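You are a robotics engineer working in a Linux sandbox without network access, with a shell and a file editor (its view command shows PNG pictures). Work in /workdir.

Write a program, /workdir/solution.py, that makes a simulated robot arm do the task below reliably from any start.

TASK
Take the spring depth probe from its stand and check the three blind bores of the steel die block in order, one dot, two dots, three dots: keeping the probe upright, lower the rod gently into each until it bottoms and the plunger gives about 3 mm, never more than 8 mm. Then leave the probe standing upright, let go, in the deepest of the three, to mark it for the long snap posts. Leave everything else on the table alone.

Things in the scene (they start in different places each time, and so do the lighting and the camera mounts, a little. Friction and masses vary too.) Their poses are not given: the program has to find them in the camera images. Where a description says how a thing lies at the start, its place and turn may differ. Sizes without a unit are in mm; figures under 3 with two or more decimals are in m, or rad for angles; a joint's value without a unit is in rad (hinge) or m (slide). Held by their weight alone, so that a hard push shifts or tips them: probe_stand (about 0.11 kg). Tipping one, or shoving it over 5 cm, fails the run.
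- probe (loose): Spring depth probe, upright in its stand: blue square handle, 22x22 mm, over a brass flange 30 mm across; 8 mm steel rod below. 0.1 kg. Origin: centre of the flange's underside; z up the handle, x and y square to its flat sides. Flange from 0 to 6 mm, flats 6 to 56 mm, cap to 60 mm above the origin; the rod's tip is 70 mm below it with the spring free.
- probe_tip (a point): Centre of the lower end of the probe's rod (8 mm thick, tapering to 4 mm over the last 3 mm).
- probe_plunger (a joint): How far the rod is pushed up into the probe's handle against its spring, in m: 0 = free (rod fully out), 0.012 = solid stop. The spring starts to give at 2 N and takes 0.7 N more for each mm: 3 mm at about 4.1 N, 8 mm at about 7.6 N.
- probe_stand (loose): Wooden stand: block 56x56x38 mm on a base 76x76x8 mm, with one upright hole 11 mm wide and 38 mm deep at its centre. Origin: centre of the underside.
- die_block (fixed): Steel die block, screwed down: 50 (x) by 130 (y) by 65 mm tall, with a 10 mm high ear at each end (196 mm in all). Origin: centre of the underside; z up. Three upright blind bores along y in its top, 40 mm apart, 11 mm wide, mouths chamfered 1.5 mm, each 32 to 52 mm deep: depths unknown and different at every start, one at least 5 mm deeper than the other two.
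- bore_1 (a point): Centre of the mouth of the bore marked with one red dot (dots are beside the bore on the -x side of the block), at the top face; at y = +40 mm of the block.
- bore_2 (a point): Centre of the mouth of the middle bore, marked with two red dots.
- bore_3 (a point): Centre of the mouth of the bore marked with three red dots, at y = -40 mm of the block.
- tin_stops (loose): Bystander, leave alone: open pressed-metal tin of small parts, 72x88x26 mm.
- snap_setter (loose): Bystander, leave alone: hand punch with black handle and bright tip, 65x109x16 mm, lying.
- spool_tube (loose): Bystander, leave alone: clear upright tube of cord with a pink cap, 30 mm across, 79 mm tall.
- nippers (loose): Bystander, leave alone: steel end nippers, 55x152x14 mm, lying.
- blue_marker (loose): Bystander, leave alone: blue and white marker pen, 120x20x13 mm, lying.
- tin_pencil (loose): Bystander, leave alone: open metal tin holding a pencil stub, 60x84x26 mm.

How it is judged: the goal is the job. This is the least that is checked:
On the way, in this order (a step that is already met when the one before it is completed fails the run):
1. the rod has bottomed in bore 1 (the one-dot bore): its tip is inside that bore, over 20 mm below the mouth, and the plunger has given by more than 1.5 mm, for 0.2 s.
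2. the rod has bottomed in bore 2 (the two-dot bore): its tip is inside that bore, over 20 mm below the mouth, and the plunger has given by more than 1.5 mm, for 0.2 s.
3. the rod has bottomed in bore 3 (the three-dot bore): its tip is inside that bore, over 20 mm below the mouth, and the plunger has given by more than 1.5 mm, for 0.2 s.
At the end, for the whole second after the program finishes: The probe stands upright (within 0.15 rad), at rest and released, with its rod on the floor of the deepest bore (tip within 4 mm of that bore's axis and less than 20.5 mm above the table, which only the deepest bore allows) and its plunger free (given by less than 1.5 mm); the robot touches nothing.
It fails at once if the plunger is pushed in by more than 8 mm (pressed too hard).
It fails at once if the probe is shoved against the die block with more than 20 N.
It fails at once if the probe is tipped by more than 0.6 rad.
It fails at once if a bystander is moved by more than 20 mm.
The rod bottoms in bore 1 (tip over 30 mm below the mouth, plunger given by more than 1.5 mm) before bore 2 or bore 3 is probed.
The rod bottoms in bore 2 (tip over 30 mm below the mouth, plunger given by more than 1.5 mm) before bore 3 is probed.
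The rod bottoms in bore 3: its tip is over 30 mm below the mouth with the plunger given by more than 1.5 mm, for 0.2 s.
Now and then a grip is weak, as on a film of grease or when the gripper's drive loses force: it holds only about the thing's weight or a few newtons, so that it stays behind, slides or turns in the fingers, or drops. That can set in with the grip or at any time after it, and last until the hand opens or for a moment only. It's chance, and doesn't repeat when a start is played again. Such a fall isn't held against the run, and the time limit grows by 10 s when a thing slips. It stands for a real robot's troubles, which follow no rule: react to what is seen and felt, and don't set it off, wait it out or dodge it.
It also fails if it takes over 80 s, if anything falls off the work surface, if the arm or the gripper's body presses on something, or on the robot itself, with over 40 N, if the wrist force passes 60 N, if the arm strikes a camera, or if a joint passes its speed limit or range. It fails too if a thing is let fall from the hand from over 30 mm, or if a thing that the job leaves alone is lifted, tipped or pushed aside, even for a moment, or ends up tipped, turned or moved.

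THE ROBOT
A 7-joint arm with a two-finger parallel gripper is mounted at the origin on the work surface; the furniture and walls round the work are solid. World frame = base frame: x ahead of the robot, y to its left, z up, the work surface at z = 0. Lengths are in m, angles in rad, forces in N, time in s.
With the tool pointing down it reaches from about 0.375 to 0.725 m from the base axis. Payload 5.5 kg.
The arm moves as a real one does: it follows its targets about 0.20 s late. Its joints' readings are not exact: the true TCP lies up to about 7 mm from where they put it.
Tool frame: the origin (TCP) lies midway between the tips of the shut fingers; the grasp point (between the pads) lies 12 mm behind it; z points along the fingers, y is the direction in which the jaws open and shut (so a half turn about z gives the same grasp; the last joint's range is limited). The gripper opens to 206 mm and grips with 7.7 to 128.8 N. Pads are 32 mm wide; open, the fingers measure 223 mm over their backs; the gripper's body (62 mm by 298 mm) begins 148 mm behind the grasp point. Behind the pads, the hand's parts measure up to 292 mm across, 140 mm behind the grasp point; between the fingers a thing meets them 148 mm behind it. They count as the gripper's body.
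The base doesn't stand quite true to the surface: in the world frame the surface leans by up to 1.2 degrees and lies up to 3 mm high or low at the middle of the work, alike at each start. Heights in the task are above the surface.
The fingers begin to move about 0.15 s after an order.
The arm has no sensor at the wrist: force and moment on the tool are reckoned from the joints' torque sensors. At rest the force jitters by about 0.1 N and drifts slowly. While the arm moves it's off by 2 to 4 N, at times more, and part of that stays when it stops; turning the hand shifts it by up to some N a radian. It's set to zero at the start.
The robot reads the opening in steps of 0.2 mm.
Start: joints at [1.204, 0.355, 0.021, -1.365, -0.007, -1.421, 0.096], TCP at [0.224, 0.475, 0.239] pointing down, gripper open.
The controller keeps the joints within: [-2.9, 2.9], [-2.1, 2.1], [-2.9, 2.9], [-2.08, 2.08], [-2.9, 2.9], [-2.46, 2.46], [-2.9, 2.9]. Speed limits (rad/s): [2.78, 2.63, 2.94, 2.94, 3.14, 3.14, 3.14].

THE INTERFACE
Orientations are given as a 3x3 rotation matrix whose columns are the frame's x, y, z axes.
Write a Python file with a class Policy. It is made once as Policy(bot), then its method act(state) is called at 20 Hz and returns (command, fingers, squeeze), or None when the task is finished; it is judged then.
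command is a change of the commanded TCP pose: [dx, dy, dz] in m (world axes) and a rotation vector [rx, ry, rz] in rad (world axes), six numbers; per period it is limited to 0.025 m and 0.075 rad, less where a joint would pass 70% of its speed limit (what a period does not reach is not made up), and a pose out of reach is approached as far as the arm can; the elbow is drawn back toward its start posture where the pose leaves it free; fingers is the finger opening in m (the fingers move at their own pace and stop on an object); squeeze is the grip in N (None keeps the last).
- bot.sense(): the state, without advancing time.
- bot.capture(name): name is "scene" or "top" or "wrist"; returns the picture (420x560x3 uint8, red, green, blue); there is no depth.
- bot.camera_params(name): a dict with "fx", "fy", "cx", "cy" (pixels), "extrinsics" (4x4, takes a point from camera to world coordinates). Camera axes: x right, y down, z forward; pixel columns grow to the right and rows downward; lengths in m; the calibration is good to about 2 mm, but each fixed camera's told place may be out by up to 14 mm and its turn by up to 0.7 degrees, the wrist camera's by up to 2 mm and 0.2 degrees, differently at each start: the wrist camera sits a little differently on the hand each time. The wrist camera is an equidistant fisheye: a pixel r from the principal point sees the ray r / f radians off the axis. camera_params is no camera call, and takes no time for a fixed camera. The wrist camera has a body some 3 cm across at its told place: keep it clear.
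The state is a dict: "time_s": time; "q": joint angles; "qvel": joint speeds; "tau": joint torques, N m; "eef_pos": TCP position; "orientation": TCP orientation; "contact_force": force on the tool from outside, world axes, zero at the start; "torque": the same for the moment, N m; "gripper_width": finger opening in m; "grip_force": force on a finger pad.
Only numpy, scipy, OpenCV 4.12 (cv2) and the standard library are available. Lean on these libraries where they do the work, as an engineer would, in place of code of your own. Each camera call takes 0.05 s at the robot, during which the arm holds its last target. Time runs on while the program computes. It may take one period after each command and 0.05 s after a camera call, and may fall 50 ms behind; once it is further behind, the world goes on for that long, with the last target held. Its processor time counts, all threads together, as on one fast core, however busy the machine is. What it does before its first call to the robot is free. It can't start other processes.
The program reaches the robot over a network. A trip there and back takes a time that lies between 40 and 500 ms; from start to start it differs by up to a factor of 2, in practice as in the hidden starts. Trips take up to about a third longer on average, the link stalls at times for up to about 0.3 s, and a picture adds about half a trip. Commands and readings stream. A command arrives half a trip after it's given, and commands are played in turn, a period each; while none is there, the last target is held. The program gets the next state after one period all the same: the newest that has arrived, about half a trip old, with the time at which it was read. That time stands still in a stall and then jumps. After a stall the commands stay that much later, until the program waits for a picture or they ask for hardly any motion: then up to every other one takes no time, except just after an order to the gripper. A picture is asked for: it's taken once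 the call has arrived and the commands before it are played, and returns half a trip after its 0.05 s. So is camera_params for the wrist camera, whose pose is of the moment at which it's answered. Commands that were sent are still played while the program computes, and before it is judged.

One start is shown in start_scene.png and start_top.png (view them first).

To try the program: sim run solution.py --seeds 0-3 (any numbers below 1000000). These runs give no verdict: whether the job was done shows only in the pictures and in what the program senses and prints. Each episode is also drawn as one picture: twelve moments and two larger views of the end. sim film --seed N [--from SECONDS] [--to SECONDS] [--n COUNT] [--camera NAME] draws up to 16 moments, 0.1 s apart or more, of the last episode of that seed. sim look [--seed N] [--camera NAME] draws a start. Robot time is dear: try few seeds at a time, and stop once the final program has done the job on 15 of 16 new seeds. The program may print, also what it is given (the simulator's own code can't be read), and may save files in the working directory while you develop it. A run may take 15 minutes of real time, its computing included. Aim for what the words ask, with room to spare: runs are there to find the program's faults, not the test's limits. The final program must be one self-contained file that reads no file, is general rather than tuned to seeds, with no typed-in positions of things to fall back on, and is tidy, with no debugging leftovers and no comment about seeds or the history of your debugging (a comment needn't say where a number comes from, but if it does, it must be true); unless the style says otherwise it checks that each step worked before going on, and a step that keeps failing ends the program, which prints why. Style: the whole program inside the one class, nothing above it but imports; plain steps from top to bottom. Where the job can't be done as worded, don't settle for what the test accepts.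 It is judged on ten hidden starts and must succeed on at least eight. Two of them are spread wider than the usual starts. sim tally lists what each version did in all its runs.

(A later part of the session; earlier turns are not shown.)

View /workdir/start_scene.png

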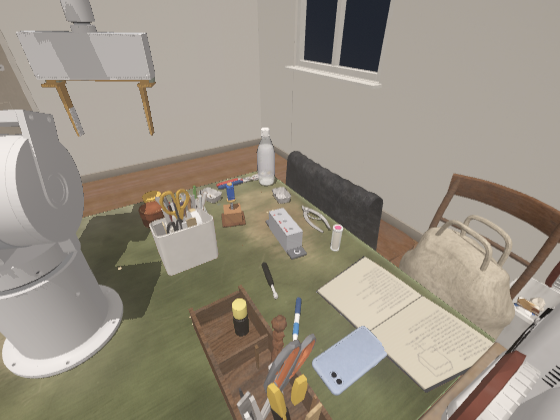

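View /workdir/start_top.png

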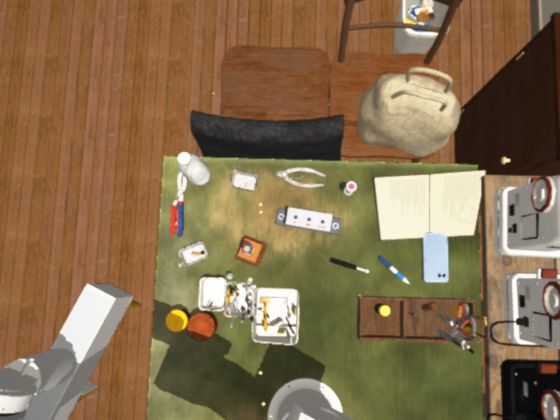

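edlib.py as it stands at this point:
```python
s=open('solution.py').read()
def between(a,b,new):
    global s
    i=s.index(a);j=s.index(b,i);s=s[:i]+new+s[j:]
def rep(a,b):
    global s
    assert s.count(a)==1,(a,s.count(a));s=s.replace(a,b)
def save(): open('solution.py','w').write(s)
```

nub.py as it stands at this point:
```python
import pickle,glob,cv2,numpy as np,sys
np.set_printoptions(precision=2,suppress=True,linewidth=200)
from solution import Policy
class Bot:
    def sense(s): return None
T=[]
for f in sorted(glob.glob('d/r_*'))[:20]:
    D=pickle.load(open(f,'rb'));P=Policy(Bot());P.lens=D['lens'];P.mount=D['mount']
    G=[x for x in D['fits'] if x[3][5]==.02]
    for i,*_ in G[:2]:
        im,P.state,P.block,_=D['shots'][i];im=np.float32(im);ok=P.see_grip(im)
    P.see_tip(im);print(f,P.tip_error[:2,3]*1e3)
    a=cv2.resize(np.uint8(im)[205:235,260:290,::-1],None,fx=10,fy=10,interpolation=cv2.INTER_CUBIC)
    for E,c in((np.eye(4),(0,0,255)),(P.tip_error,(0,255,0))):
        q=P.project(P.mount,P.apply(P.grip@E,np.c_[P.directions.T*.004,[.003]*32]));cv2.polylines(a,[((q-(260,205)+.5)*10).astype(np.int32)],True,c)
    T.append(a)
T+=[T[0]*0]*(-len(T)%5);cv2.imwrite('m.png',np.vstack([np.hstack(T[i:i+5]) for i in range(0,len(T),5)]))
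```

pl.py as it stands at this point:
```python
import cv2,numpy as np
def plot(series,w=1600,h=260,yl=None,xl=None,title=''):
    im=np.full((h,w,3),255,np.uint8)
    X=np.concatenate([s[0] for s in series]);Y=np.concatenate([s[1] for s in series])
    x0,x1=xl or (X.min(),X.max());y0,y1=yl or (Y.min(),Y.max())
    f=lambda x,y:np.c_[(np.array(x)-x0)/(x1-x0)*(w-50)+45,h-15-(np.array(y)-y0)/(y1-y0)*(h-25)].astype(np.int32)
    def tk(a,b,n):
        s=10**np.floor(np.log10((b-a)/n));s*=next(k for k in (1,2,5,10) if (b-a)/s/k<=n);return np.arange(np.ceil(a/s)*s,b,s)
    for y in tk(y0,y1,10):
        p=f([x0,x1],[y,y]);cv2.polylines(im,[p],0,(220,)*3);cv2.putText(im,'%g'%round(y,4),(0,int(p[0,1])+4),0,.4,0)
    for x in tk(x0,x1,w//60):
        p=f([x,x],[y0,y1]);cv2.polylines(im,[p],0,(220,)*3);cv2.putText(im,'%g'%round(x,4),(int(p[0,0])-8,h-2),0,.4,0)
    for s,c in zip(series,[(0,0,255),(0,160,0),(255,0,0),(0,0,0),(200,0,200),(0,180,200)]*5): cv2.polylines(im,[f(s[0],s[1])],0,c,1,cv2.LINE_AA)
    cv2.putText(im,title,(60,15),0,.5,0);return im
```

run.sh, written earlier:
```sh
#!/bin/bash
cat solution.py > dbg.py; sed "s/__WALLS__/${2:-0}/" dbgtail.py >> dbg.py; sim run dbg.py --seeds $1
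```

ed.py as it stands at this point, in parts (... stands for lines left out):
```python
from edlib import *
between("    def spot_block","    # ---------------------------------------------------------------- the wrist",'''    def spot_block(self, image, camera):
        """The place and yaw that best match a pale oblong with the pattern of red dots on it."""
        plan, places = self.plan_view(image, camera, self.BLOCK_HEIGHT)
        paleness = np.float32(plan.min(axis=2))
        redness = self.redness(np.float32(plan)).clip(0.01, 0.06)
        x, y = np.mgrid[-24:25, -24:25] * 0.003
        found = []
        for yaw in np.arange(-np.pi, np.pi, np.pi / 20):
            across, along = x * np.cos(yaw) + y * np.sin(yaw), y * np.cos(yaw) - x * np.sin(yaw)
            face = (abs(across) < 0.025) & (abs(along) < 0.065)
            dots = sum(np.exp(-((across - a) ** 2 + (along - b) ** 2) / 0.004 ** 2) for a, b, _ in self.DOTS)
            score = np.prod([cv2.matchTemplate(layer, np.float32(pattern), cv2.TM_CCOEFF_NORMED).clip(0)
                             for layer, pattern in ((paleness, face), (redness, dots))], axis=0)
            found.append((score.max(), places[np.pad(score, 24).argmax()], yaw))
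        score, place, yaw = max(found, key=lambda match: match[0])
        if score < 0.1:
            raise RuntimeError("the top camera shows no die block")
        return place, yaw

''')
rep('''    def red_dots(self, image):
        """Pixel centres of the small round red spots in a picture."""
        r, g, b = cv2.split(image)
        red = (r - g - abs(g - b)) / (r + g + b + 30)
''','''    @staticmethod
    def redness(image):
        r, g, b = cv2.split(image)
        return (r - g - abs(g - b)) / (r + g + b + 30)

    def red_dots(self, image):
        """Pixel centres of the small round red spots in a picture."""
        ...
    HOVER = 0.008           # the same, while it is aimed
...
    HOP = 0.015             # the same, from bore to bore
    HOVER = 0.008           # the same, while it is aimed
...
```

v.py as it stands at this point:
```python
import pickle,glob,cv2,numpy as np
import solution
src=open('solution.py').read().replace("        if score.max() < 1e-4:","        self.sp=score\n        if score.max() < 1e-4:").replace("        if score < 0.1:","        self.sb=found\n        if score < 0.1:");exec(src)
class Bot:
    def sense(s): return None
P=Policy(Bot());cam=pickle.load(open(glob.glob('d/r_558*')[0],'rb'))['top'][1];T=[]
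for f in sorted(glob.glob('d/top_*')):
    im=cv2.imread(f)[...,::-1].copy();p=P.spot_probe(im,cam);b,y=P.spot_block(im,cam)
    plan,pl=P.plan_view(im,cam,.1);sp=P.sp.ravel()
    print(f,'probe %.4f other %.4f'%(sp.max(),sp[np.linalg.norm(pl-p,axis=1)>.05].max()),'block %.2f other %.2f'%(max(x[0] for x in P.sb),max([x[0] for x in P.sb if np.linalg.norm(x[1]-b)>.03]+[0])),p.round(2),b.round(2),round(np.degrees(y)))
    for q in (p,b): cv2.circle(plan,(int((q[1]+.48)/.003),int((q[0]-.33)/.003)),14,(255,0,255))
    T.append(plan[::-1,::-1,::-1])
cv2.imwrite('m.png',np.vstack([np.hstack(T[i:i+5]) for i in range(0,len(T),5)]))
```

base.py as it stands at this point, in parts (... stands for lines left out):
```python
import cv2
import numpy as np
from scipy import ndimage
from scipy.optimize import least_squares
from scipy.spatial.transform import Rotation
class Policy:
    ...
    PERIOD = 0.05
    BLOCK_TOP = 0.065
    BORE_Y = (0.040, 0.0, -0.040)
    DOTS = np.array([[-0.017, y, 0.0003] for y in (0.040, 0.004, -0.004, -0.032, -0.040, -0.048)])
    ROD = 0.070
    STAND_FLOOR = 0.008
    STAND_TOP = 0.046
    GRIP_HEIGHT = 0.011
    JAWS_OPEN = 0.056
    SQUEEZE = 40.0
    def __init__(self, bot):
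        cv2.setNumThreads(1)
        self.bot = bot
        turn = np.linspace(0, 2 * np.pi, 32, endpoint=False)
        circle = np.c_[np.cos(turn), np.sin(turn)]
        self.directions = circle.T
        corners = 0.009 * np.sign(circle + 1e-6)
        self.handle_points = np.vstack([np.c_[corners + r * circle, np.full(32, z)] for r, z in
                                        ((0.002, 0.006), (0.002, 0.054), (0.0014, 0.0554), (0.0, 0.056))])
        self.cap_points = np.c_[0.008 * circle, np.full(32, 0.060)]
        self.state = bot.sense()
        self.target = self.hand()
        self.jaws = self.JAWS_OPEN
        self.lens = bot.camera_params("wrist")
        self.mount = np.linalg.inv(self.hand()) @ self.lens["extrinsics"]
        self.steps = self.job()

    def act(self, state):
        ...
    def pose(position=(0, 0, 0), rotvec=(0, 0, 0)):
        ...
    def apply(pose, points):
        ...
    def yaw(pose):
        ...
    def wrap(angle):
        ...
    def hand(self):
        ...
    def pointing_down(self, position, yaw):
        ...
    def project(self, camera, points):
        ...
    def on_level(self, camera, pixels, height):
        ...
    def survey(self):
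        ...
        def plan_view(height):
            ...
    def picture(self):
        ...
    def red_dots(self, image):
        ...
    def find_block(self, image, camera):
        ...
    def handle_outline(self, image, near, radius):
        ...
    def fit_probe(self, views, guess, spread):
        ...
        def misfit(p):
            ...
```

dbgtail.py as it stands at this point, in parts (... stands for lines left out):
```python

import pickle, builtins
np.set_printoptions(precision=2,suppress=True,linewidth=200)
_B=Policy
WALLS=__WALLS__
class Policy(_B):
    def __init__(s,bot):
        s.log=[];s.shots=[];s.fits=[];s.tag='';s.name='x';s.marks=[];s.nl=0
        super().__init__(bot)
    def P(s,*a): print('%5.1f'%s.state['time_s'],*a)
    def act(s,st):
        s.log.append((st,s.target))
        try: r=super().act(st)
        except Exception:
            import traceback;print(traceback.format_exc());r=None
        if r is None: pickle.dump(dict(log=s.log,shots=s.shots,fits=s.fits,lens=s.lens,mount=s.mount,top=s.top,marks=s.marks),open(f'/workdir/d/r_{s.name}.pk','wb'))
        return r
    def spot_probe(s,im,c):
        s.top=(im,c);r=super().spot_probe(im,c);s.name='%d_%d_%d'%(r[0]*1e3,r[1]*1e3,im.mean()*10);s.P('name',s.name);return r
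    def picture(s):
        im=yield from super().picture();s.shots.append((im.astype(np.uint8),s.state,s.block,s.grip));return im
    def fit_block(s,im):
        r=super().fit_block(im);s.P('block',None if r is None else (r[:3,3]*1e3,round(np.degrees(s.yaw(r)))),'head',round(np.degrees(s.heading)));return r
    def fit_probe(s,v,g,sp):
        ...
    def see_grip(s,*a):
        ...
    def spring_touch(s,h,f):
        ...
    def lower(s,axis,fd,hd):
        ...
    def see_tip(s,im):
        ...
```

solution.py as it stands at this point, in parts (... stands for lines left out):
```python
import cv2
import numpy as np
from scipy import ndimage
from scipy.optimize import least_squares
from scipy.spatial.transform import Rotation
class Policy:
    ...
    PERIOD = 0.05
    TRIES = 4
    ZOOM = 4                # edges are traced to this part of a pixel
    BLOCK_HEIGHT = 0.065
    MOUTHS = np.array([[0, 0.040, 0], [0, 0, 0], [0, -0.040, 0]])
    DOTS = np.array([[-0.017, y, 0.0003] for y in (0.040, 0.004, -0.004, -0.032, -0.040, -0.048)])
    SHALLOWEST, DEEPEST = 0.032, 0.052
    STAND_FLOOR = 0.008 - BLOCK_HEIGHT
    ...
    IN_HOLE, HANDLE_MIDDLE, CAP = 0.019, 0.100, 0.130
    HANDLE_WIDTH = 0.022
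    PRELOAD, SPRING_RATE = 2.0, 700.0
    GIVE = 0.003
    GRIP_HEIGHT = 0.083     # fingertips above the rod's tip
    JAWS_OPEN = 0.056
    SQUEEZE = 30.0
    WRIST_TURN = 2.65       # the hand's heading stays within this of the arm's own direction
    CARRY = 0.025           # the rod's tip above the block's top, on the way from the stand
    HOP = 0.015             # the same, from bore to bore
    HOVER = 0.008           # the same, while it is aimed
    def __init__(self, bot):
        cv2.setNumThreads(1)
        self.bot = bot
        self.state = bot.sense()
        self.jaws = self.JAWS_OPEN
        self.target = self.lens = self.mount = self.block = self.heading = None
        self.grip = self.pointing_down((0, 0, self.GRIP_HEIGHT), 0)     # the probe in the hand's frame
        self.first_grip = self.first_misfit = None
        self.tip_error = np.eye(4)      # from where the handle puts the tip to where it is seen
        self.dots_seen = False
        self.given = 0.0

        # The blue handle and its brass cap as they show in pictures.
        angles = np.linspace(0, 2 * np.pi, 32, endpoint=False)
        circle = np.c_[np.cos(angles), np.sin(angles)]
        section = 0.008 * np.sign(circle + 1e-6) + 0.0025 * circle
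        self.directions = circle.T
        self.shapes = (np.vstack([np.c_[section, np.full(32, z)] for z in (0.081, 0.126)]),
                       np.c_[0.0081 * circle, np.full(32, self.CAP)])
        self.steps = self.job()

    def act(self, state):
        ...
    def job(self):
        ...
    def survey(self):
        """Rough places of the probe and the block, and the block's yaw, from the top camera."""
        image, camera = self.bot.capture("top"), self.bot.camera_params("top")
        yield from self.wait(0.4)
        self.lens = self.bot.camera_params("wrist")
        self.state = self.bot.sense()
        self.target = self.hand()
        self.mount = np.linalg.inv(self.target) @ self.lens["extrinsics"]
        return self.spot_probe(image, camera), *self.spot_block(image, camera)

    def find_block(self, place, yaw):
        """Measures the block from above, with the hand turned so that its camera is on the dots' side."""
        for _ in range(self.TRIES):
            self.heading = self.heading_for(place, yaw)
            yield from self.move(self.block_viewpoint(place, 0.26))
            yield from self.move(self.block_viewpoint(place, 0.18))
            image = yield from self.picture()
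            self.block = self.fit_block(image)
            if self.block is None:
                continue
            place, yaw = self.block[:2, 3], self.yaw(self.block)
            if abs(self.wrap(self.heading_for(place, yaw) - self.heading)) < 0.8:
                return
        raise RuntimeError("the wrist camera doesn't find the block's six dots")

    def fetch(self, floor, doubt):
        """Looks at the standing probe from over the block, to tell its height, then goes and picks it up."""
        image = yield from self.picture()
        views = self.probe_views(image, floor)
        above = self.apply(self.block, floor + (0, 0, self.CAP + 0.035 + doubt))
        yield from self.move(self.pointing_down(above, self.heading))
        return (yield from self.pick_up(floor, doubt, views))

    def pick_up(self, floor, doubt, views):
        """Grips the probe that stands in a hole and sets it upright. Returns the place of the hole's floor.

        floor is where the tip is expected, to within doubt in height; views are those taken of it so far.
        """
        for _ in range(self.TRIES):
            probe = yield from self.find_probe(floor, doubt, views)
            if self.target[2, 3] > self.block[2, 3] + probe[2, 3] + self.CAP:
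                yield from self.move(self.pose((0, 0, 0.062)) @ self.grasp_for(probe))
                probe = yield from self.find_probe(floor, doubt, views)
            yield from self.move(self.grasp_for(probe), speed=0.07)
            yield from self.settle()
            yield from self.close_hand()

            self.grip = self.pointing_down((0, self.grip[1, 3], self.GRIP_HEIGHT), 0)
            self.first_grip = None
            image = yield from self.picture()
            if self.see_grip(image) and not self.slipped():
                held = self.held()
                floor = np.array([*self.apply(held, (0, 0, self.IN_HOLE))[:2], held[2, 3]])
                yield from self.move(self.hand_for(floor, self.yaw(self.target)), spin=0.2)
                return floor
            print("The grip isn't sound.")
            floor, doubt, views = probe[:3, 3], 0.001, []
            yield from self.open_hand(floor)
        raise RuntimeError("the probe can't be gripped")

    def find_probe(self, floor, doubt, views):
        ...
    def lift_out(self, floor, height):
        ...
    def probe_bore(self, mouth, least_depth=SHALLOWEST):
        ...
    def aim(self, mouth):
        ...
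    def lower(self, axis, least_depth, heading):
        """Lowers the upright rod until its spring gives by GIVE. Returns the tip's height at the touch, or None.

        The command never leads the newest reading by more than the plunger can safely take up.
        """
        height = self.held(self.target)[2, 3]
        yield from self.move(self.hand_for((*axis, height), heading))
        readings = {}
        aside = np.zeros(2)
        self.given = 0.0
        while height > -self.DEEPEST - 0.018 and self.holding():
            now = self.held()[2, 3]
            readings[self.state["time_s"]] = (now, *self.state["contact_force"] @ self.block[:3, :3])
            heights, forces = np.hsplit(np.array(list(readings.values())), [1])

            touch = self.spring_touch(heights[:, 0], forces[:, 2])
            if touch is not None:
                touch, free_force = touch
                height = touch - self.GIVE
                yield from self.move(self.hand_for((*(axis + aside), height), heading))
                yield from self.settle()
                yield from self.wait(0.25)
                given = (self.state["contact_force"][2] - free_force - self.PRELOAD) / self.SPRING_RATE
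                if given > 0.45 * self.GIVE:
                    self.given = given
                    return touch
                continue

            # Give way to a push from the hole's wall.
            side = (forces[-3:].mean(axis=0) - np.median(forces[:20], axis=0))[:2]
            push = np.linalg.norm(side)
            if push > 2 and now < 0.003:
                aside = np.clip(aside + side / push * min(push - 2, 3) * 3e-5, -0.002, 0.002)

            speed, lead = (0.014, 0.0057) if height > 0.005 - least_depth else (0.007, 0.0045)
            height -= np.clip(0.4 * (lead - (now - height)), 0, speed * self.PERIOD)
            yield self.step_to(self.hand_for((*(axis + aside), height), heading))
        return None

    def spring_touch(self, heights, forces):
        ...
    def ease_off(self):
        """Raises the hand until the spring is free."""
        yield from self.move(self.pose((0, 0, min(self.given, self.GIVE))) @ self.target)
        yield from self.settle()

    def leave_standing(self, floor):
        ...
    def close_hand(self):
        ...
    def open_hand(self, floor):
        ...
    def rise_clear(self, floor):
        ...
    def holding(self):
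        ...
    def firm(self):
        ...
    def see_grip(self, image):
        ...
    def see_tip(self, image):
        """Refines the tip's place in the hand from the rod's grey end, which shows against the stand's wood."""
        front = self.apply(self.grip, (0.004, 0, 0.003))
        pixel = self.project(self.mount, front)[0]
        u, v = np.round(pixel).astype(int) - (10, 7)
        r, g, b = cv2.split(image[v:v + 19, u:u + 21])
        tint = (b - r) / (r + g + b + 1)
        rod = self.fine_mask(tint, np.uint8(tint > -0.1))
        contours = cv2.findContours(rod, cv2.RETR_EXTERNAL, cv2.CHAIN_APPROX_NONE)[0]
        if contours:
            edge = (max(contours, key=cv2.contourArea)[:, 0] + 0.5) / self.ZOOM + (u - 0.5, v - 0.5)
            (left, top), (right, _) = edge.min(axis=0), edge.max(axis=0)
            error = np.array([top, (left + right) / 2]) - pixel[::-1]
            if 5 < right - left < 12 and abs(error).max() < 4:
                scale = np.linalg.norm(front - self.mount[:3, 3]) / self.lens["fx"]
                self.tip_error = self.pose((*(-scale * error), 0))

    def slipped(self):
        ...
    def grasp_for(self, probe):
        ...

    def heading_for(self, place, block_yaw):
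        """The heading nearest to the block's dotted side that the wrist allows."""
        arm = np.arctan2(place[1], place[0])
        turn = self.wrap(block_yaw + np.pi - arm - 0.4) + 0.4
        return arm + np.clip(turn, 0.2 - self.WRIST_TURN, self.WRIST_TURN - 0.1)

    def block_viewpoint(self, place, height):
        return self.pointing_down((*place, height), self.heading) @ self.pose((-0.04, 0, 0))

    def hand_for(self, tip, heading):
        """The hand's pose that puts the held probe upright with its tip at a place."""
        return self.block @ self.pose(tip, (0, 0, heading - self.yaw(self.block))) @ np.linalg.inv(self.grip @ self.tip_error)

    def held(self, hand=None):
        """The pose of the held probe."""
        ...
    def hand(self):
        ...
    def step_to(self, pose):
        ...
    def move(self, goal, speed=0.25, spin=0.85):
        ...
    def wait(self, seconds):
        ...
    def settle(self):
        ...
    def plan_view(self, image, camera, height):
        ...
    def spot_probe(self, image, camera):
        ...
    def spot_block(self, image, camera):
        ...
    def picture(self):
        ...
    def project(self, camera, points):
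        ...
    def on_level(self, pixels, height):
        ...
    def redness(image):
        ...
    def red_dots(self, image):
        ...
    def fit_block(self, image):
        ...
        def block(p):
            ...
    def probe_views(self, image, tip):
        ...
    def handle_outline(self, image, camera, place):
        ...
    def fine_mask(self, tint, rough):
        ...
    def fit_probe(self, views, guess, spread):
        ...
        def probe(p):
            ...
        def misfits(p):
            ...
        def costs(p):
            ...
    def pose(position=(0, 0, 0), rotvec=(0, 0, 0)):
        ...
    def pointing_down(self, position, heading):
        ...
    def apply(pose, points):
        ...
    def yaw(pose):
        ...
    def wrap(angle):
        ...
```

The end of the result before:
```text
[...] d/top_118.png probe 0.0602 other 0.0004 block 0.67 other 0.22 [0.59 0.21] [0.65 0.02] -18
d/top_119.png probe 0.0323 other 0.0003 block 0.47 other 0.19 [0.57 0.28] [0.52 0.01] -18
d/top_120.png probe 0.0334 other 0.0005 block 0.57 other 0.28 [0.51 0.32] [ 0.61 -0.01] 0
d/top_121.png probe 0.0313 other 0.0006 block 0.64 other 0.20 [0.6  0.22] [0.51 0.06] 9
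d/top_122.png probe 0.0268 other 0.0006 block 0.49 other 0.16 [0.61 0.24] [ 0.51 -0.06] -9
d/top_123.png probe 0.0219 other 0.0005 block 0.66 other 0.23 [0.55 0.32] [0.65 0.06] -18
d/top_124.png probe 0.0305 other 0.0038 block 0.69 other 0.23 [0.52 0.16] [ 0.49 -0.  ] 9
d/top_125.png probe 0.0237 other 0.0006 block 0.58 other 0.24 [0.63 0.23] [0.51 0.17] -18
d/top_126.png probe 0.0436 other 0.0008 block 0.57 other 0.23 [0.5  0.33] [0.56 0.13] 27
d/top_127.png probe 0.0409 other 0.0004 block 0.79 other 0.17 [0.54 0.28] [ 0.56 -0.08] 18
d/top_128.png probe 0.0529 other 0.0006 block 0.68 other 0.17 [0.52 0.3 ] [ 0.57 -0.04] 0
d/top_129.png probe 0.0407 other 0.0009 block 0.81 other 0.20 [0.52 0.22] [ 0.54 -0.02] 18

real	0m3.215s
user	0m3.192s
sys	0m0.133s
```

```bash
cd /workdir; cat > v2.py <<'E'
import pickle,glob,cv2,numpy as np
from solution import Policy
class Bot:
    def sense(s): return None
P=Policy(Bot());cam=pickle.load(open(glob.glob('d/r_558*')[0],'rb'))['top'][1]
x,y=np.mgrid[-24:25,-24:25]*.003;R={}
T=[]
for f in sorted(glob.glob('d/top_*')):
    im=cv2.imread(f)[...,::-1].copy();b,_=P.spot_block(im,cam)
    if '101' in f:b=np.array([.49,.16])
    plan,pl=P.plan_view(im,cam,.065);pale=np.float32(plan.min(2));red=P.redness(np.float32(plan))
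    i,j=int((b[0]-.33)/.003),int((b[1]+.48)/.003)
    if len(T)<4:T.append(cv2.resize(plan[i-25:i+25,j-35:j+35,::-1],None,fx=6,fy=6))
    near=(np.linalg.norm(pl-b,axis=1)<.02).reshape(pale.shape)[24:-24,24:-24];S={}
    for yaw in np.arange(-np.pi,np.pi,np.pi/20):
        a,l=x*np.cos(yaw)+y*np.sin(yaw),y*np.cos(yaw)-x*np.sin(yaw)
        face=np.float32((abs(a)<.025)&(abs(l)<.065));sp=lambda Q,s:sum(np.exp(-((a-p)**2+(l-q)**2)/s**2) for p,q,_ in Q)
        dots=sp(P.DOTS,.004);bo=sp(P.MOUTHS,.006);M=lambda A,t:cv2.matchTemplate(A,np.float32(t),cv2.TM_CCOEFF_NORMED).clip(0)
        fa=M(pale,face-bo);d1=M(red.clip(.01,.06),dots);d2=M(red.clip(0,.03),dots);d3=M(red.clip(.005,.04),dots)
        h=M(cv2.morphologyEx(pale,cv2.MORPH_BLACKHAT,np.ones((7,7),np.uint8)),bo)
        for k,v in dict(a=fa*d1,b=fa*d2,c=fa*d3,d=fa*d3*h,e=fa*(d3+h),f=fa*h,g=fa*fa*(d3+h)).items():S[k]=np.maximum(S.get(k,0),v)
    for k,v in S.items():R.setdefault(k,[]).append((v[near].max()/v[~near].max(),v[near].max()))
for k,v in R.items():v=np.array(v);print(k,np.sort(v[:,0])[:6].round(2),v[:,1].min())
cv2.imwrite('m.png',np.hstack(T))
E
python3 v2.py
```

```text
a [0.62 1.25 1.38 1.41 1.44 1.46] 0.15637372
b [0.68 1.12 1.16 1.17 1.27 1.27] 0.38785663
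c [0.76 1.42 1.43 1.52 1.53 1.57] 0.20562991
d [1.06 1.21 1.36 1.48 1.56 1.57] 0.13009726
e [1.21 1.26 1.32 1.35 1.38 1.42] 0.81817085
f [0.74 0.99 1.08 1.1  1.11 1.11] 0.32074973
g [1.36 1.46 1.56 1.65 1.68 1.69] 0.7629935
```

```bash
cd /workdir; cat > ed.py <<'E'
from edlib import *
between("    def spot_block","    # ---------------------------------------------------------------- the wrist",'''    def spot_block(self, image, camera):
        """The place and yaw that best match a pale oblong with three dark bores and the red dots on it."""
        plan, places = self.plan_view(image, camera, self.BLOCK_HEIGHT)
        pale = np.float32(plan.min(axis=2))
        dark = cv2.morphologyEx(pale, cv2.MORPH_BLACKHAT, np.ones((7, 7), np.uint8))
        red = self.redness(np.float32(plan)).clip(0.005, 0.04)
        x, y = np.mgrid[-24:25, -24:25] * 0.003

        def match(layer, pattern):
            return np.pad(cv2.matchTemplate(layer, np.float32(pattern), cv2.TM_CCOEFF_NORMED).clip(0), 24)

        found = []
        for yaw in np.arange(-np.pi, np.pi, np.pi / 20):
            across, along = x * np.cos(yaw) + y * np.sin(yaw), y * np.cos(yaw) - x * np.sin(yaw)
            face = (abs(across) < 0.025) & (abs(along) < 0.065)
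            bores, dots = (sum(np.exp(-((across - a) ** 2 + (along - b) ** 2) / size ** 2) for a, b, _ in spots)
                           for spots, size in ((self.MOUTHS, 0.006), (self.DOTS, 0.004)))
            score = match(pale, face - bores) ** 2 * (match(dark, bores) + match(red, dots))
            found.append((score.max(), places[score.argmax()], yaw))
        score, place, yaw = max(found, key=lambda candidate: candidate[0])
        if score < 0.2:
            raise RuntimeError("the top camera shows no die block")
        return place, yaw

''')
between("    def block_viewpoint","    def hand_for",'''    def block_viewpoint(self, place, height, back=0.04):
        """A hand pose over the block, drawn back so that the fingers hide little, and well within reach."""
        pose = self.pointing_down((*place, height), self.heading) @ self.pose((-back, 0, 0))
        pose[:2, 3] *= min(1, (0.79 - height / 2) / np.linalg.norm(pose[:2, 3]))
        return pose

''')
between("        for _ in range(self.TRIES):\n            self.heading =","            image = yield from self.picture()\n            self.block",'''        for back in (0.04, 0.07, 0.02, 0.04):
            self.heading = self.heading_for(place, yaw)
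            yield from self.move(self.block_viewpoint(place, 0.26, back))
            yield from self.move(self.block_viewpoint(place, 0.18, back))
''')
rep("the block's yaw, from","the block's yaw, from")
save()
E
python3 ed.py; sed -i 's/score < 0.1:/score < 0.2:/g' v.py; time python3 v.py | cut -c40-; ./run.sh 101,114,117 | grep -v "grip True"
```

```text
 block 0.92 other 0.29 [0.55 0.31] [0.5  0.15] -18
 block 0.76 other 0.27 [0.59 0.18] [0.49 0.16] 0
 block 1.37 other 0.28 [0.56 0.18] [ 0.52 -0.04] -9
 block 1.02 other 0.21 [0.61 0.16] [0.45 0.05] 18
 block 1.37 other 0.28 [0.54 0.22] [ 0.46 -0.04] -18
 block 1.22 other 0.29 [0.58 0.21] [ 0.62 -0.01] 0
 block 1.23 other 0.28 [0.52 0.25] [ 0.55 -0.  ] 0
 block 1.27 other 0.27 [0.5  0.24] [ 0.47 -0.01] 9
 block 1.46 other 0.37 [0.53 0.16] [ 0.56 -0.04] -9
 block 1.30 other 0.32 [0.64 0.22] [ 0.54 -0.02] -9
 block 1.01 other 0.18 [0.57 0.21] [0.61 0.04] 0
 block 1.45 other 0.29 [0.58 0.27] [0.44 0.07] 9
 block 1.27 other 0.24 [0.52 0.25] [0.5  0.01] -18
 block 1.09 other 0.19 [0.61 0.2 ] [0.5  0.11] 0
 block 1.30 other 0.27 [0.44 0.38] [0.59 0.03] 9
 block 1.14 other 0.20 [0.5  0.29] [0.62 0.12] 18
 block 0.97 other 0.31 [0.51 0.22] [0.53 0.05] 18
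 block 1.30 other 0.29 [0.68 0.18] [ 0.68 -0.06] -9
 block 0.91 other 0.39 [0.59 0.21] [0.65 0.02] -18
 block 1.00 other 0.33 [0.57 0.28] [0.52 0.01] -18
 block 0.85 other 0.23 [0.51 0.32] [ 0.61 -0.01] 0
 block 1.07 other 0.23 [0.6  0.22] [0.51 0.06] 0
 block 1.07 other 0.29 [0.61 0.24] [ 0.51 -0.06] -9
 block 0.83 other 0.16 [0.55 0.32] [0.65 0.06] -18
 block 1.27 other 0.34 [0.52 0.16] [ 0.49 -0.  ] 9
 block 1.13 other 0.32 [0.63 0.23] [0.5  0.17] -18
 block 1.00 other 0.18 [0.5  0.33] [0.56 0.13] 27
 block 1.33 other 0.26 [0.54 0.28] [ 0.56 -0.08] 18
 block 1.13 other 0.27 [0.52 0.3 ] [ 0.57 -0.04] 0
 block 1.25 other 0.25 [0.52 0.22] [ 0.54 -0.02] 18
seed 101: ran (60.81 s, 0.23 s of it while the program computed)
  peaks (forces smoothed over 0.04 s; joint_speed as a share of its limit): {'wrist_N': 9.53, 'joint_speed': 0.63}
  printed:
      0.6 name 588_153_1057
      4.4 block (array([472.9 , 135.9 ,  59.64]), 4) head 162
      6.4 free 1 [127.46  24.46 -57.89] [ 3.97 -1.2 ] mis 0.19
      8.6 free 2 [127.32  23.56 -58.15] [ 4.37 -0.73] mis 0.29
     14.5 tip_error [-1.9   0.77]
     22.3   touch -38.2 jump 2.1
     23.0   lower give 2.9 max 2.9 rise 4.7 side 1.4 yield [-0. -0.]
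    Bore 1 is 38.4 mm deep.
     34.2   touch -51.8 jump 1.9
     34.9   lower give 2.8 max 2.8 rise 4.1 side 3.2 yield [ 0.24 -0.28]
    Bore 2 is 52.0 mm deep.
     40.5   touch -6.8 jump 2.0
     45.3   touch -45.4 jump 2.4
     46.0   lower give 2.8 max 2.8 rise 4.8 side 6.3 yield [ 1.07 -1.36]
    Bore 3 is 45.8 mm deep.
     55.3   touch -51.6 jump 2.3
     56.0   lower give 2.8 max 2.8 rise 3.6 side 2.0 yield [-0. -0.]
     59.4 free 1 [ -1.47  -0.24 -52.53] [6.72 0.1 ] mis 0.18
    The probe stands in bore 2.
seed 114: ran (62.58 s, 0.18 s of it while the program computed)
  peaks (forces smoothed over 0.04 s; joint_speed as a share of its limit): {'wrist_N': 6.94, 'joint_speed': 0.54}
  printed:
      0.6 name 405_357_1035
      4.8 block (array([565.09,  21.85,  57.1 ]), 9) head 147
      8.9 free 1 [-89.7  380.67 -57.2 ] [-2.76 -4.22] mis 0.15
     10.7 free 2 [-89.66 380.77 -57.96] [-2.66 -4.36] mis 0.16
     15.7 tip_error [-0.76 -0.73]
     25.2   touch -45.2 jump 2.4
     25.9   lower give 2.8 max 2.8 rise 3.9 side 2.2 yield [0.01 0.01]
    Bore 1 is 45.1 mm deep.
     37.4   touch -52.8 jump 2.6
     38.1   lower give 2.8 max 2.8 rise 4.5 side 1.8 yield [-0.  0.]
    Bore 2 is 52.7 mm deep.
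     46.9   touch -39.2 jump 2.2
     47.6   lower give 2.8 max 2.8 rise 5.1 side 2.0 yield [0. 0.]
    Bore 3 is 39.1 mm deep.
     57.1   touch -52.9 jump 2.1
     57.8   lower give 2.8 max 2.8 rise 3.7 side 2.0 yield [ 0. -0.]
     61.2 free 1 [ -0.74  -1.18 -53.37] [5.53 2.28] mis 0.16
    The probe stands in bore 2.
seed 117: ran (68.48 s, 0.24 s of it while the program computed)
  peaks (forces smoothed over 0.04 s; joint_speed as a share of its limit): {'wrist_N': 7.49, 'joint_speed': 0.48}
  printed:
      0.7 name 651_186_1096
      5.5 block (array([661.74, -60.96,  56.98]), -7) head 141
      8.4 free 2 [-22.24 252.41 -54.87] [-3.48  2.91] mis 0.84
     10.2 free 3 [-22.97 250.95 -55.31] [-2.97  4.11] mis 0.64
    The probe slipped on the way up.
     16.3   touch -55.1 jump 3.3
     17.0   lower give 2.8 max 2.8 rise 4.4 side 1.1 yield [-0.  0.]
     19.4 free 1 [-23.36 252.93 -55.2 ] [4.44 4.14] mis 0.25
     23.5 tip_error [0.2  1.37]
     31.7   touch -41.2 jump 2.2
     32.4   lower give 2.8 max 2.8 rise 4.4 side 1.8 yield [-0.  0.]
    Bore 1 is 41.2 mm deep.
     43.2   touch -49.6 jump 2.5
     43.9   lower give 2.8 max 2.8 rise 4.0 side 2.2 yield [-0. -0.]
    Bore 2 is 49.5 mm deep.
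     52.6   touch -37.5 jump 2.5
     53.3   lower give 3.0 max 3.0 rise 4.4 side 1.6 yield [ 0. -0.]
    Bore 3 is 37.6 mm deep.
     62.5   touch -49.6 jump 3.1
     63.2   lower give 2.8 max 2.8 rise 4.5 side 2.2 yield [ 0. -0.]
     67.0 free 1 [  0.72  -0.39 -50.45] [-0.04  3.63] mis 0.21
    The probe stands in bore 2.
seed 101 drawn, picture: /workdir/pics/film_18_101.png
seed 114 drawn, picture: /workdir/pics/film_18_114.png
seed 117 drawn, picture: /workdir/pics/film_18_117.png
3 run

real	0m4.619s
user	0m4.660s
sys	0m0.146s
```

```bash
cd /workdir; python3 nub.py; cp m.png m2.png; cat > tl.py <<'E'
import pickle,glob,cv2,numpy as np,sys
from pl import plot
O=[]
for f in sys.argv[3:]:
    D=pickle.load(open(glob.glob(f'd/r_{f}*')[0],'rb'));log=D['log'][12:];xl=(float(sys.argv[1]),float(sys.argv[2]))
    t=np.array([s['time_s'] for s,_ in log]);F=np.array([s['contact_force'] for s,_ in log]);P=np.array([s['eef_pos'] for s,_ in log]);T=np.array([x[:3,3] for _,x in log]);G=np.array([s['grip_force'] for s,_ in log]);W=np.array([s['gripper_width'] for s,_ in log])
    i=np.searchsorted(t,xl[0]+4)
    O.append(plot([(t,F[:,k]-F[i,k]) for k in range(3)]+[(t,G/5),(t,W*100)],xl=xl,yl=(-7,7),title=f))
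    O.append(plot([(t,(P-T)[:,k]*1e3) for k in range(3)]+[(t,T[:,2]*40-4),(np.repeat([s[1]['time_s'] for s in D['shots']],3),[-3,-2,-3]*len(D['shots']))],xl=xl,yl=(-3,5)))
cv2.imwrite('m.png',np.vstack(O))
E
python3 tl.py 10 50 588_153 405_357 651_186
```

View /workdir/m.png

View /workdir/m2.png

```text
d/r_405_357_1035.pk [-0.76 -0.73]
d/r_471_255_1095.pk [-0.09  0.42]
d/r_495_162_1047.pk [-0.55  0.24]
d/r_498_207_1056.pk [-0.03  0.33]
d/r_558_230_1092.pk [-0.23  1.96]
d/r_579_273_1054.pk [-0.51 -1.01]
d/r_588_153_1057.pk [-1.9   0.77]
d/r_597_159_1026.pk [0.32 0.07]
d/r_651_186_1096.pk [0. 0.]
```

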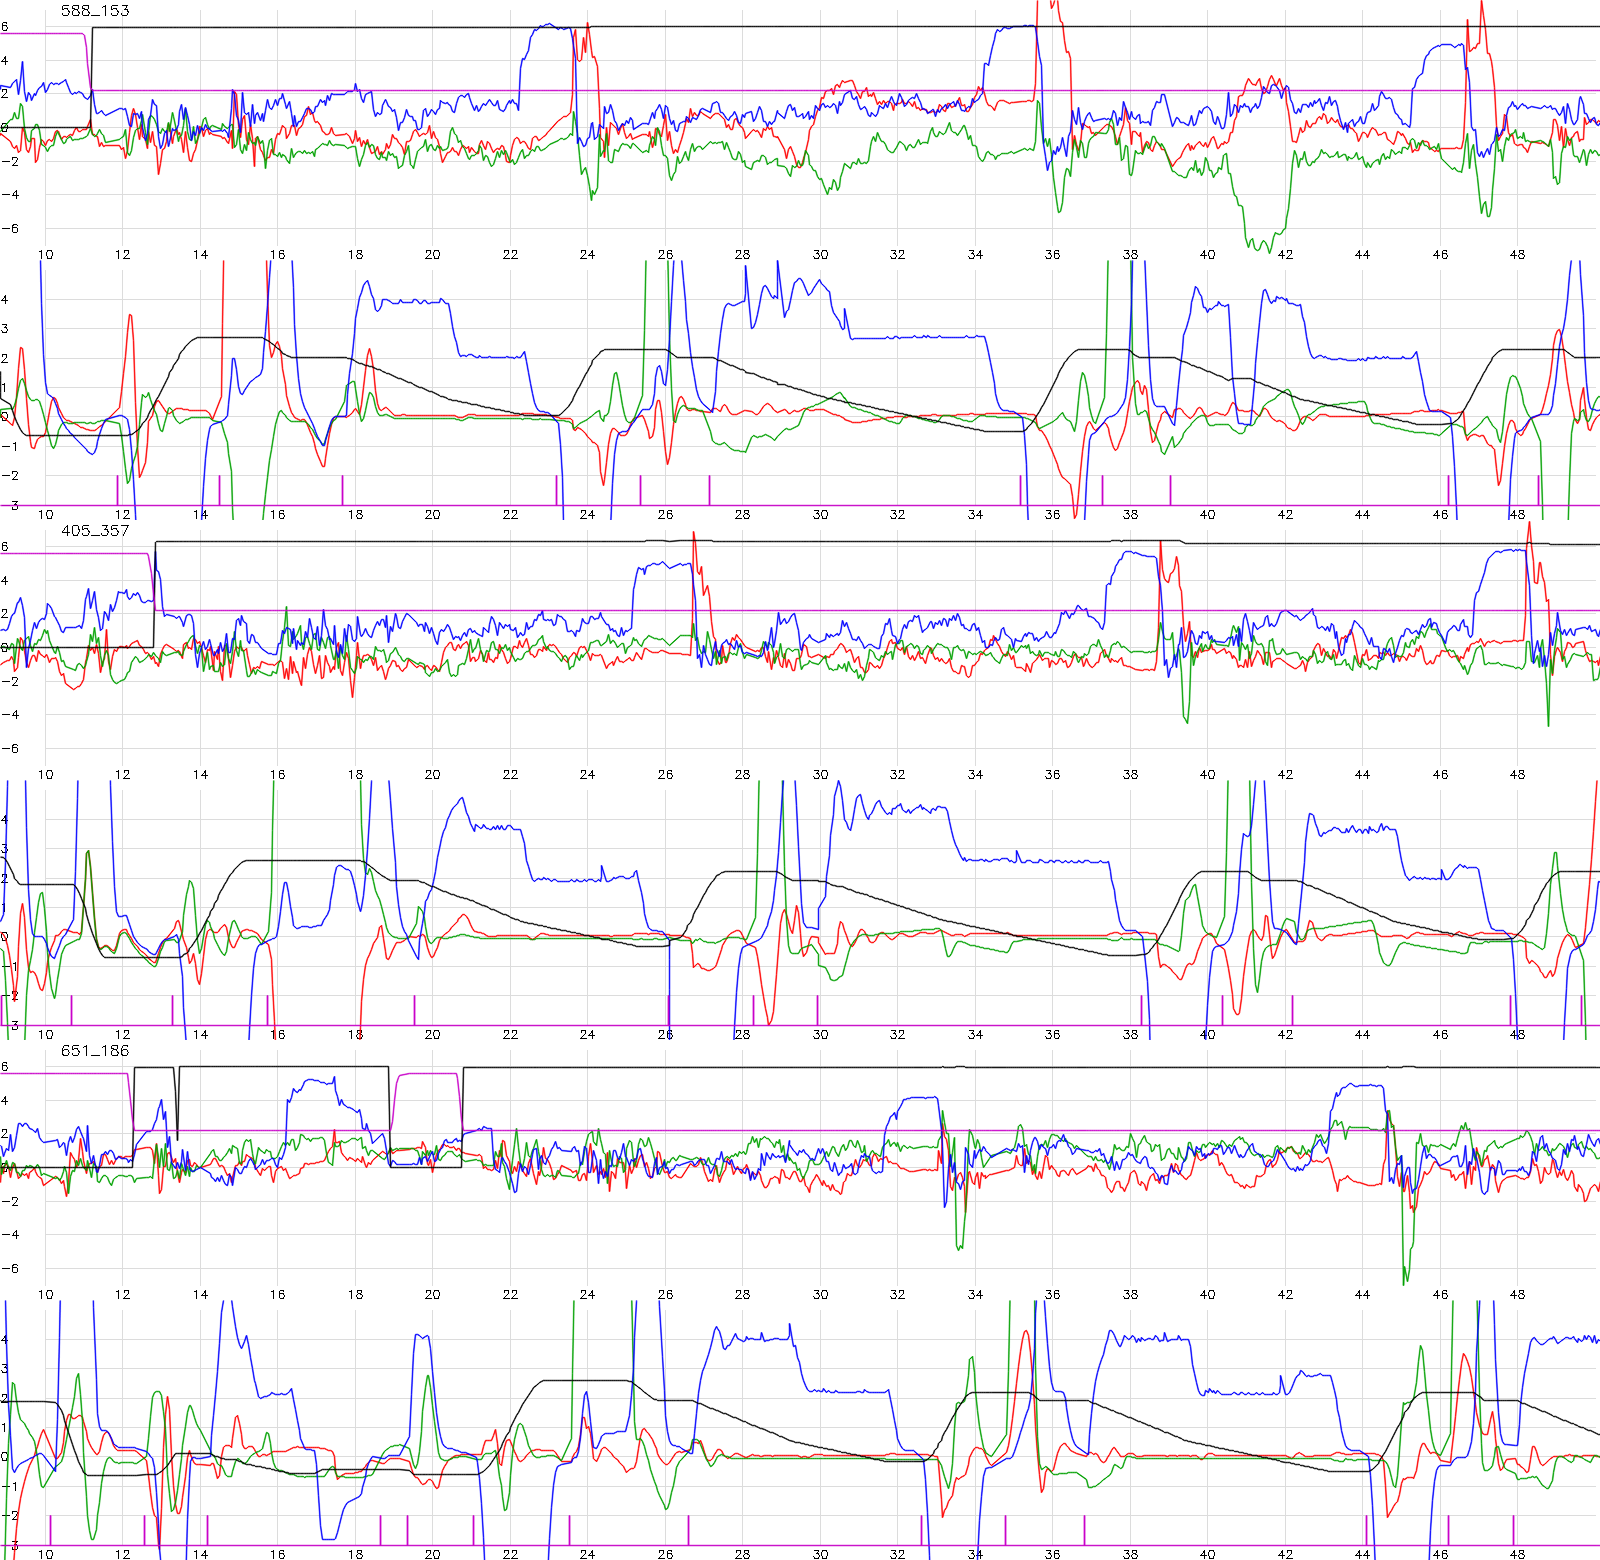

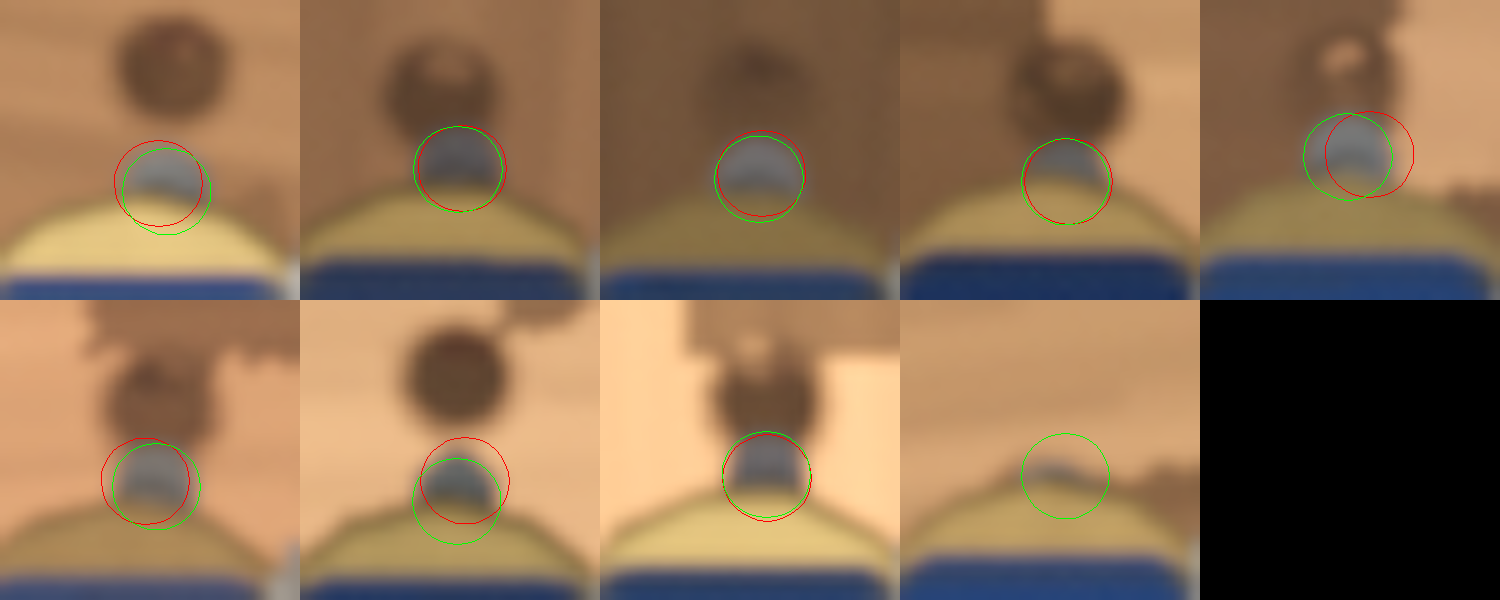

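```bash
cd /workdir; cat > ed.py <<'E'
from edlib import *
between("        r, g, b = cv2.split(image[v:v + 19","        contours = cv2.findContours(rod",'''        r, _, b = cv2.split(image[v:v + 19, u:u + 21])
        grey = b - r * np.median(b / (r + 1))       # nothing on wood, be it lit or shaded
        rod = self.fine_mask(grey, np.uint8(b > 0.85 * r))
''')
rep("0.008 * np.sign(circle + 1e-6) + 0.0025","0.0079 * np.sign(circle + 1e-6) + 0.0025")
rep("0.0081 * circle","0.008 * circle")
rep("(0.007, 0.0045)","(0.008, 0.0046)")
rep('''        for _ in range(self.TRIES):
            heading = self.yaw(self.target)
''','''        for _ in range(self.TRIES):
            yield from self.ease_off()
            heading = self.yaw(self.target)
''')
rep('''        yield from self.move(self.pose((0, 0, min(self.given, self.GIVE))) @ self.target)
        yield from self.settle()
''','''        if self.given > 0:
            yield from self.move(self.pose((0, 0, self.GIVE)) @ self.target, speed=0.01)
            yield from self.settle()
            self.given = 0.0
''')
rep('''            floor, doubt, views = probe[:3, 3], 0.001, []
''','''            on_flange = self.state["gripper_width"] > self.HANDLE_WIDTH + 0.004
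            floor, doubt, views = probe[:3, 3] + (0, 0, 0.005 * on_flange), 0.001, []
''')
save()
d=open('dbgtail.py').read()
d=d.replace("WALLS=__WALLS__","WALLS=0\nINJ=__WALLS__")
d=d.replace("""        s.log.append((st,s.target))
""","""        s.log.append((st,s.target))
        loose=False
        if INJ and s.first_grip is not None or getattr(s,'t0',None):
            if not hasattr(s,'inj'): s.inj=list(INJ);s.t0=None
            if s.t0 is None and s.inj:
                tip=s.held(s.target)[:3,3]*1e3
                if eval(s.inj[0][0],dict(x=tip[0],y=tip[1],z=tip[2],n=s.nl,s=s,t=st['time_s'])): s.t0=st['time_s'];s.dur=s.inj.pop(0)[1];s.P('INJECT',tip)
            if s.t0:
                loose=st['time_s']<s.t0+s.dur
                if s.jaws>0 or st['time_s']>s.t0+s.dur+1: s.t0=None;loose=False
                elif abs(st['gripper_width']-.022)<.002: st=dict(st,grip_force=30.)
""")
d=d.replace("        return r\n    def spot_probe","        if loose and r: r=(r[0],.0226,r[2])\n        return r\n    def spot_probe")
open('dbgtail.py','w').write(d)
E
python3 ed.py; python3 nub.py; sed -i 's#sed "s/__WALLS__/${2:-0}/"#sed "s|__WALLS__|${2:-0}|"#' run.sh
./run.sh 5 "[('abs(y-40)<3 and z<-8',0.5),('n==2 and s.given==0 and abs(y-40)<3 and z>-30',2.5)]"; ./run.sh 3 "[('n==1 and 20<y<32',0.25),('abs(y+40)<3 and z<-30',4)]"
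```

```text
d/r_405_357_1035.pk [-1.   -0.73]
d/r_471_255_1095.pk [-0.6   0.33]
d/r_495_162_1047.pk [-1.06  0.25]
d/r_498_207_1056.pk [-0.38  0.01]
d/r_558_230_1092.pk [-0.46  1.73]
d/r_579_273_1054.pk [-0.71 -0.9 ]
d/r_588_153_1057.pk [-1.77  0.75]
d/r_597_159_1026.pk [-0.2   0.06]
d/r_651_186_1096.pk [0. 0.]
seed 5: ran (73.27 s, 0.34 s of it while the program computed)
  peaks (forces smoothed over 0.04 s; joint_speed as a share of its limit): {'wrist_N': 7.61, 'joint_speed': 0.57}
  printed:
      0.8 name 597_159_1026
      5.7 block (array([499.47,  15.96,  57.35]), -7) head 148
      7.7 free 2 [ 93.21 165.04 -55.63] [-5.75 -1.29] mis 0.45
     10.1 free 3 [ 93.27 164.28 -56.14] [-5.48 -0.71] mis 0.67
     13.0 grip True [ 0.09  1.2  83.01] [ 0.65 -0.  ] mis 0.24 tip [ 93.45 164.34 -56.08] F 30 w 21.9 False
     15.7 grip True [ 0.14  1.22 82.96] [0.63 0.01] mis 0.07 tip [ 93.58 164.44  25.15] F 30 w 21.9 False
     15.7 tip_error [ 0.13 -0.06]
     19.0 grip True [ 0.37  1.23 83.41] [0.39 0.01] mis 0.12 tip [ 0.1  41.32  7.57] F 30 w 21.9 True
     20.3 INJECT [ 0.   40.   -8.47]
     21.1   touch -15.1 jump 1.8
     21.7   lower give 3.4 max 3.5 rise 4.2 side 3.2 yield [ 0. -0.]
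     21.9 grip False [ 0.37  1.23 83.41] [0.39 0.01] mis 1.49 tip [ -0.5   39.59 -18.66] F 30 w 21.9 True
    The probe slipped on the way down.
     25.6 free 2 [  0.6   40.13 -41.88] [-6.52  3.88] mis 0.18
     27.0 free 3 [  1.07  39.85 -41.6 ] [-6.89  4.09] mis 0.20
     29.1 grip True [-1.71  1.24 83.01] [0.34 0.01] mis 0.24 tip [  1.26  38.63 -41.96] F 30 w 21.9 True
     31.3   touch -32.1 jump 1.5
     33.0   touch -41.3 jump 2.0
     33.7   lower give 2.8 max 2.8 rise 4.0 side 2.4 yield [-0.01 -0.01]
     33.9 grip True [-1.09  1.25 83.02] [-0.25  0.02] mis 0.09 tip [ -0.56  40.02 -44.14] F 30 w 21.9 True
    Bore 1 is 41.3 mm deep.
     35.6 INJECT [ -0.49  39.96 -28.6 ]
     37.1 grip True [ -0.61   1.14 120.85] [-0.95  0.01] mis 0.80 tip [ -0.57  40.56 -23.14] F 0 w 22.7 True
    The probe slipped on the way up.
     39.3 grip False [ -0.61   1.14 120.85] [-0.95  0.01] mis 0.80 tip [  0.18  39.55 -35.07] F 3 w 0.5 True
     41.2 free 1 [  0.72  38.45 -41.16] [-1.98  7.66] mis 0.16
     43.6 free 2 [  0.44  38.34 -40.99] [-1.8   7.74] mis 0.17
     46.0 grip True [-0.78  1.33 83.01] [0.22 0.02] mis 0.25 tip [  0.22  38.15 -41.8 ] F 30 w 21.9 True
     48.3 grip True [ 0.34  1.33 83.49] [-0.9   0.01] mis 0.16 tip [-0.39 40.51 14.42] F 30 w 21.9 True
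     50.9 grip True [ 0.42  1.3  83.36] [-0.96  0.03] mis 0.16 tip [ 0.75 -0.49  8.16] F 30 w 21.9 True
     55.6   touch -37.1 jump 2.3
     56.3   lower give 3.2 max 3.3 rise 4.5 side 1.3 yield [-0. -0.]
     56.6 grip True [ 0.38  1.32 83.21] [-0.9   0.02] mis 0.17 tip [ -0.35  -0.32 -40.13] F 30 w 21.9 True
    Bore 2 is 36.7 mm deep.
     59.7 grip True [ 0.49  1.31 83.4 ] [-1.02  0.03] mis 0.17 tip [-0.26  0.06 14.48] F 30 w 21.9 True
     61.7 grip True [ 0.43  1.3  83.35] [-0.96  0.03] mis 0.18 tip [ -0.53 -41.83   8.19] F 30 w 21.9 True
     67.7   touch -50.8 jump 2.3
     68.3   lower give 2.8 max 2.8 rise 4.2 side 2.3 yield [-0. -0.]
     68.6 grip True [ 0.45  1.31 83.29] [-0.98  0.03] mis 0.17 tip [ -0.24 -40.05 -53.58] F 30 w 21.9 True
    Bore 3 is 50.4 mm deep.
     71.8 free 1 [  0.1  -40.62 -50.75] [1.43 4.68] mis 0.15
    The probe stands in bore 3.
seed 5 drawn, picture: /workdir/pics/film_19_5.png
1 run
seed 3: stopped at 80.00 s: out of time (80.0 s, 0.27 s of it while the program computed)
  peaks (forces smoothed over 0.04 s; joint_speed as a share of its limit): {'wrist_N': 12.68, 'joint_speed': 0.5}
  printed:
      0.7 name 495_162_1047
      5.2 block (array([592.49,  -5.43,  59.55]), 9) head 144
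      9.5 free 1 [-62.16 205.25 -56.04] [-1.38 -5.42] mis 0.18
     11.7 free 2 [-62.92 205.51 -56.47] [-0.68 -5.65] mis 0.20
     14.7 grip True [ 0.02  0.58 82.99] [-0.32  0.  ] mis 0.25 tip [-62.75 205.44 -56.42] F 30 w 21.9 False
     17.4 grip True [ 0.02  0.6  83.17] [-0.32 -0.01] mis 0.10 tip [-62.76 204.23  24.69] F 30 w 21.9 False
     17.4 tip_error [-0.66 -0.45]
     20.0 grip True [-0.03  0.64 83.26] [-0.27 -0.01] mis 0.11 tip [ 0.63 40.82  8.09] F 30 w 21.9 True
     24.9   touch -41.7 jump 2.1
     25.5   lower give 2.8 max 2.8 rise 4.4 side 1.9 yield [-0.  0.]
     25.8 grip True [-0.03  0.63 83.24] [-0.26 -0.01] mis 0.11 tip [ -0.2   39.68 -44.56] F 30 w 21.9 True
    Bore 1 is 41.4 mm deep.
     29.1 grip True [ 0.03  0.65 83.28] [-0.32 -0.01] mis 0.11 tip [-0.27 40.39 14.66] F 30 w 21.9 True
     29.3 INJECT [ 0.11 29.91 14.96]
     31.8 grip True [  9.39   0.46 107.88] [-9.37 -0.04] mis 0.52 tip [ -6.85   6.41 -15.22] F 30 w 22.2 True
     36.6   touch -55.2 jump 2.6
     37.3   lower give 2.8 max 2.8 rise 4.7 side 7.8 yield [0.01 0.04]
     37.6 grip True [  6.62   0.64 106.86] [-6.66 -0.03] mis 0.21 tip [  1.9   -1.84 -56.74] F 30 w 21.9 True
    The probe slipped on the way down.
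     39.6 free 1 [  1.17  -0.25 -52.57] [-6.16  0.8 ] mis 0.30
     41.2 grip True [-0.77  0.58 82.99] [ 1.3  -0.01] mis 0.32 tip [  1.6   -1.63 -52.72] F 30 w 21.9 True
     44.2   touch -52.6 jump 2.5
     44.9   lower give 2.8 max 2.8 rise 3.8 side 3.2 yield [ 0. -0.]
     45.1 grip True [-0.31  0.63 82.43] [0.92 0.02] mis 0.16 tip [ -0.27   0.49 -54.87] F 30 w 21.9 True
    Bore 2 is 52.6 mm deep.
     48.5 grip True [-0.24  0.61 82.7 ] [0.83 0.01] mis 0.15 tip [-0.02  0.34 14.42] F 30 w 21.9 True
     50.3 grip True [-0.11  0.62 82.77] [0.71 0.01] mis 0.14 tip [ -0.61 -40.7    7.9 ] F 30 w 21.9 True
     53.4 INJECT [  0.   -40.   -30.25]
     55.6   touch -43.1 jump 1.2
     56.1   lower give 3.7 max 3.7 rise 4.6 side 1.5 yield [ 0. -0.]
     56.4 grip True [-0.31  0.89 83.38] [1.04 0.02] mis 0.38 tip [ -0.12 -39.72 -47.41] F 3 w 22.7 True
    The probe slipped on the way down.
     59.6 free 1 [ -3.91 -40.94 -42.21] [11.02  5.03] mis 0.63
     61.4 grip True [-0.75  0.63 82.97] [1.55 0.02] mis 0.41 tip [ -1.27 -40.04 -42.23] F 34 w 21.9 True
     66.3   touch -41.3 jump 1.9
     66.9   lower give 2.7 max 2.7 rise 3.9 side 4.1 yield [-1.26  0.77]
     67.2 grip True [-3.19  0.56 82.86] [ 4.05 -0.01] mis 0.14 tip [  0.6  -41.23 -43.93] F 33 w 21.9 True
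    Bore 3 is 41.3 mm deep.
     70.5 grip True [-3.03  0.55 82.95] [ 3.88 -0.  ] mis 0.17 tip [ -0.12 -38.46  14.67] F 33 w 21.9 True
     72.5 grip True [-3.1   0.56 82.88] [ 3.95 -0.01] mis 0.15 tip [0.72 0.44 8.23] F 33 w 21.9 True
     78.2   touch -55.7 jump 2.6
     78.8   lower give 2.8 max 2.8 rise 4.6 side 1.8 yield [-0. -0.]
     79.1 grip True [-2.97  0.56 82.81] [3.85 0.  ] mis 0.14 tip [ -0.34  -0.37 -58.37] F 33 w 21.9 True
seed 3 drawn, picture: /workdir/pics/film_20_3.png
1 run
```

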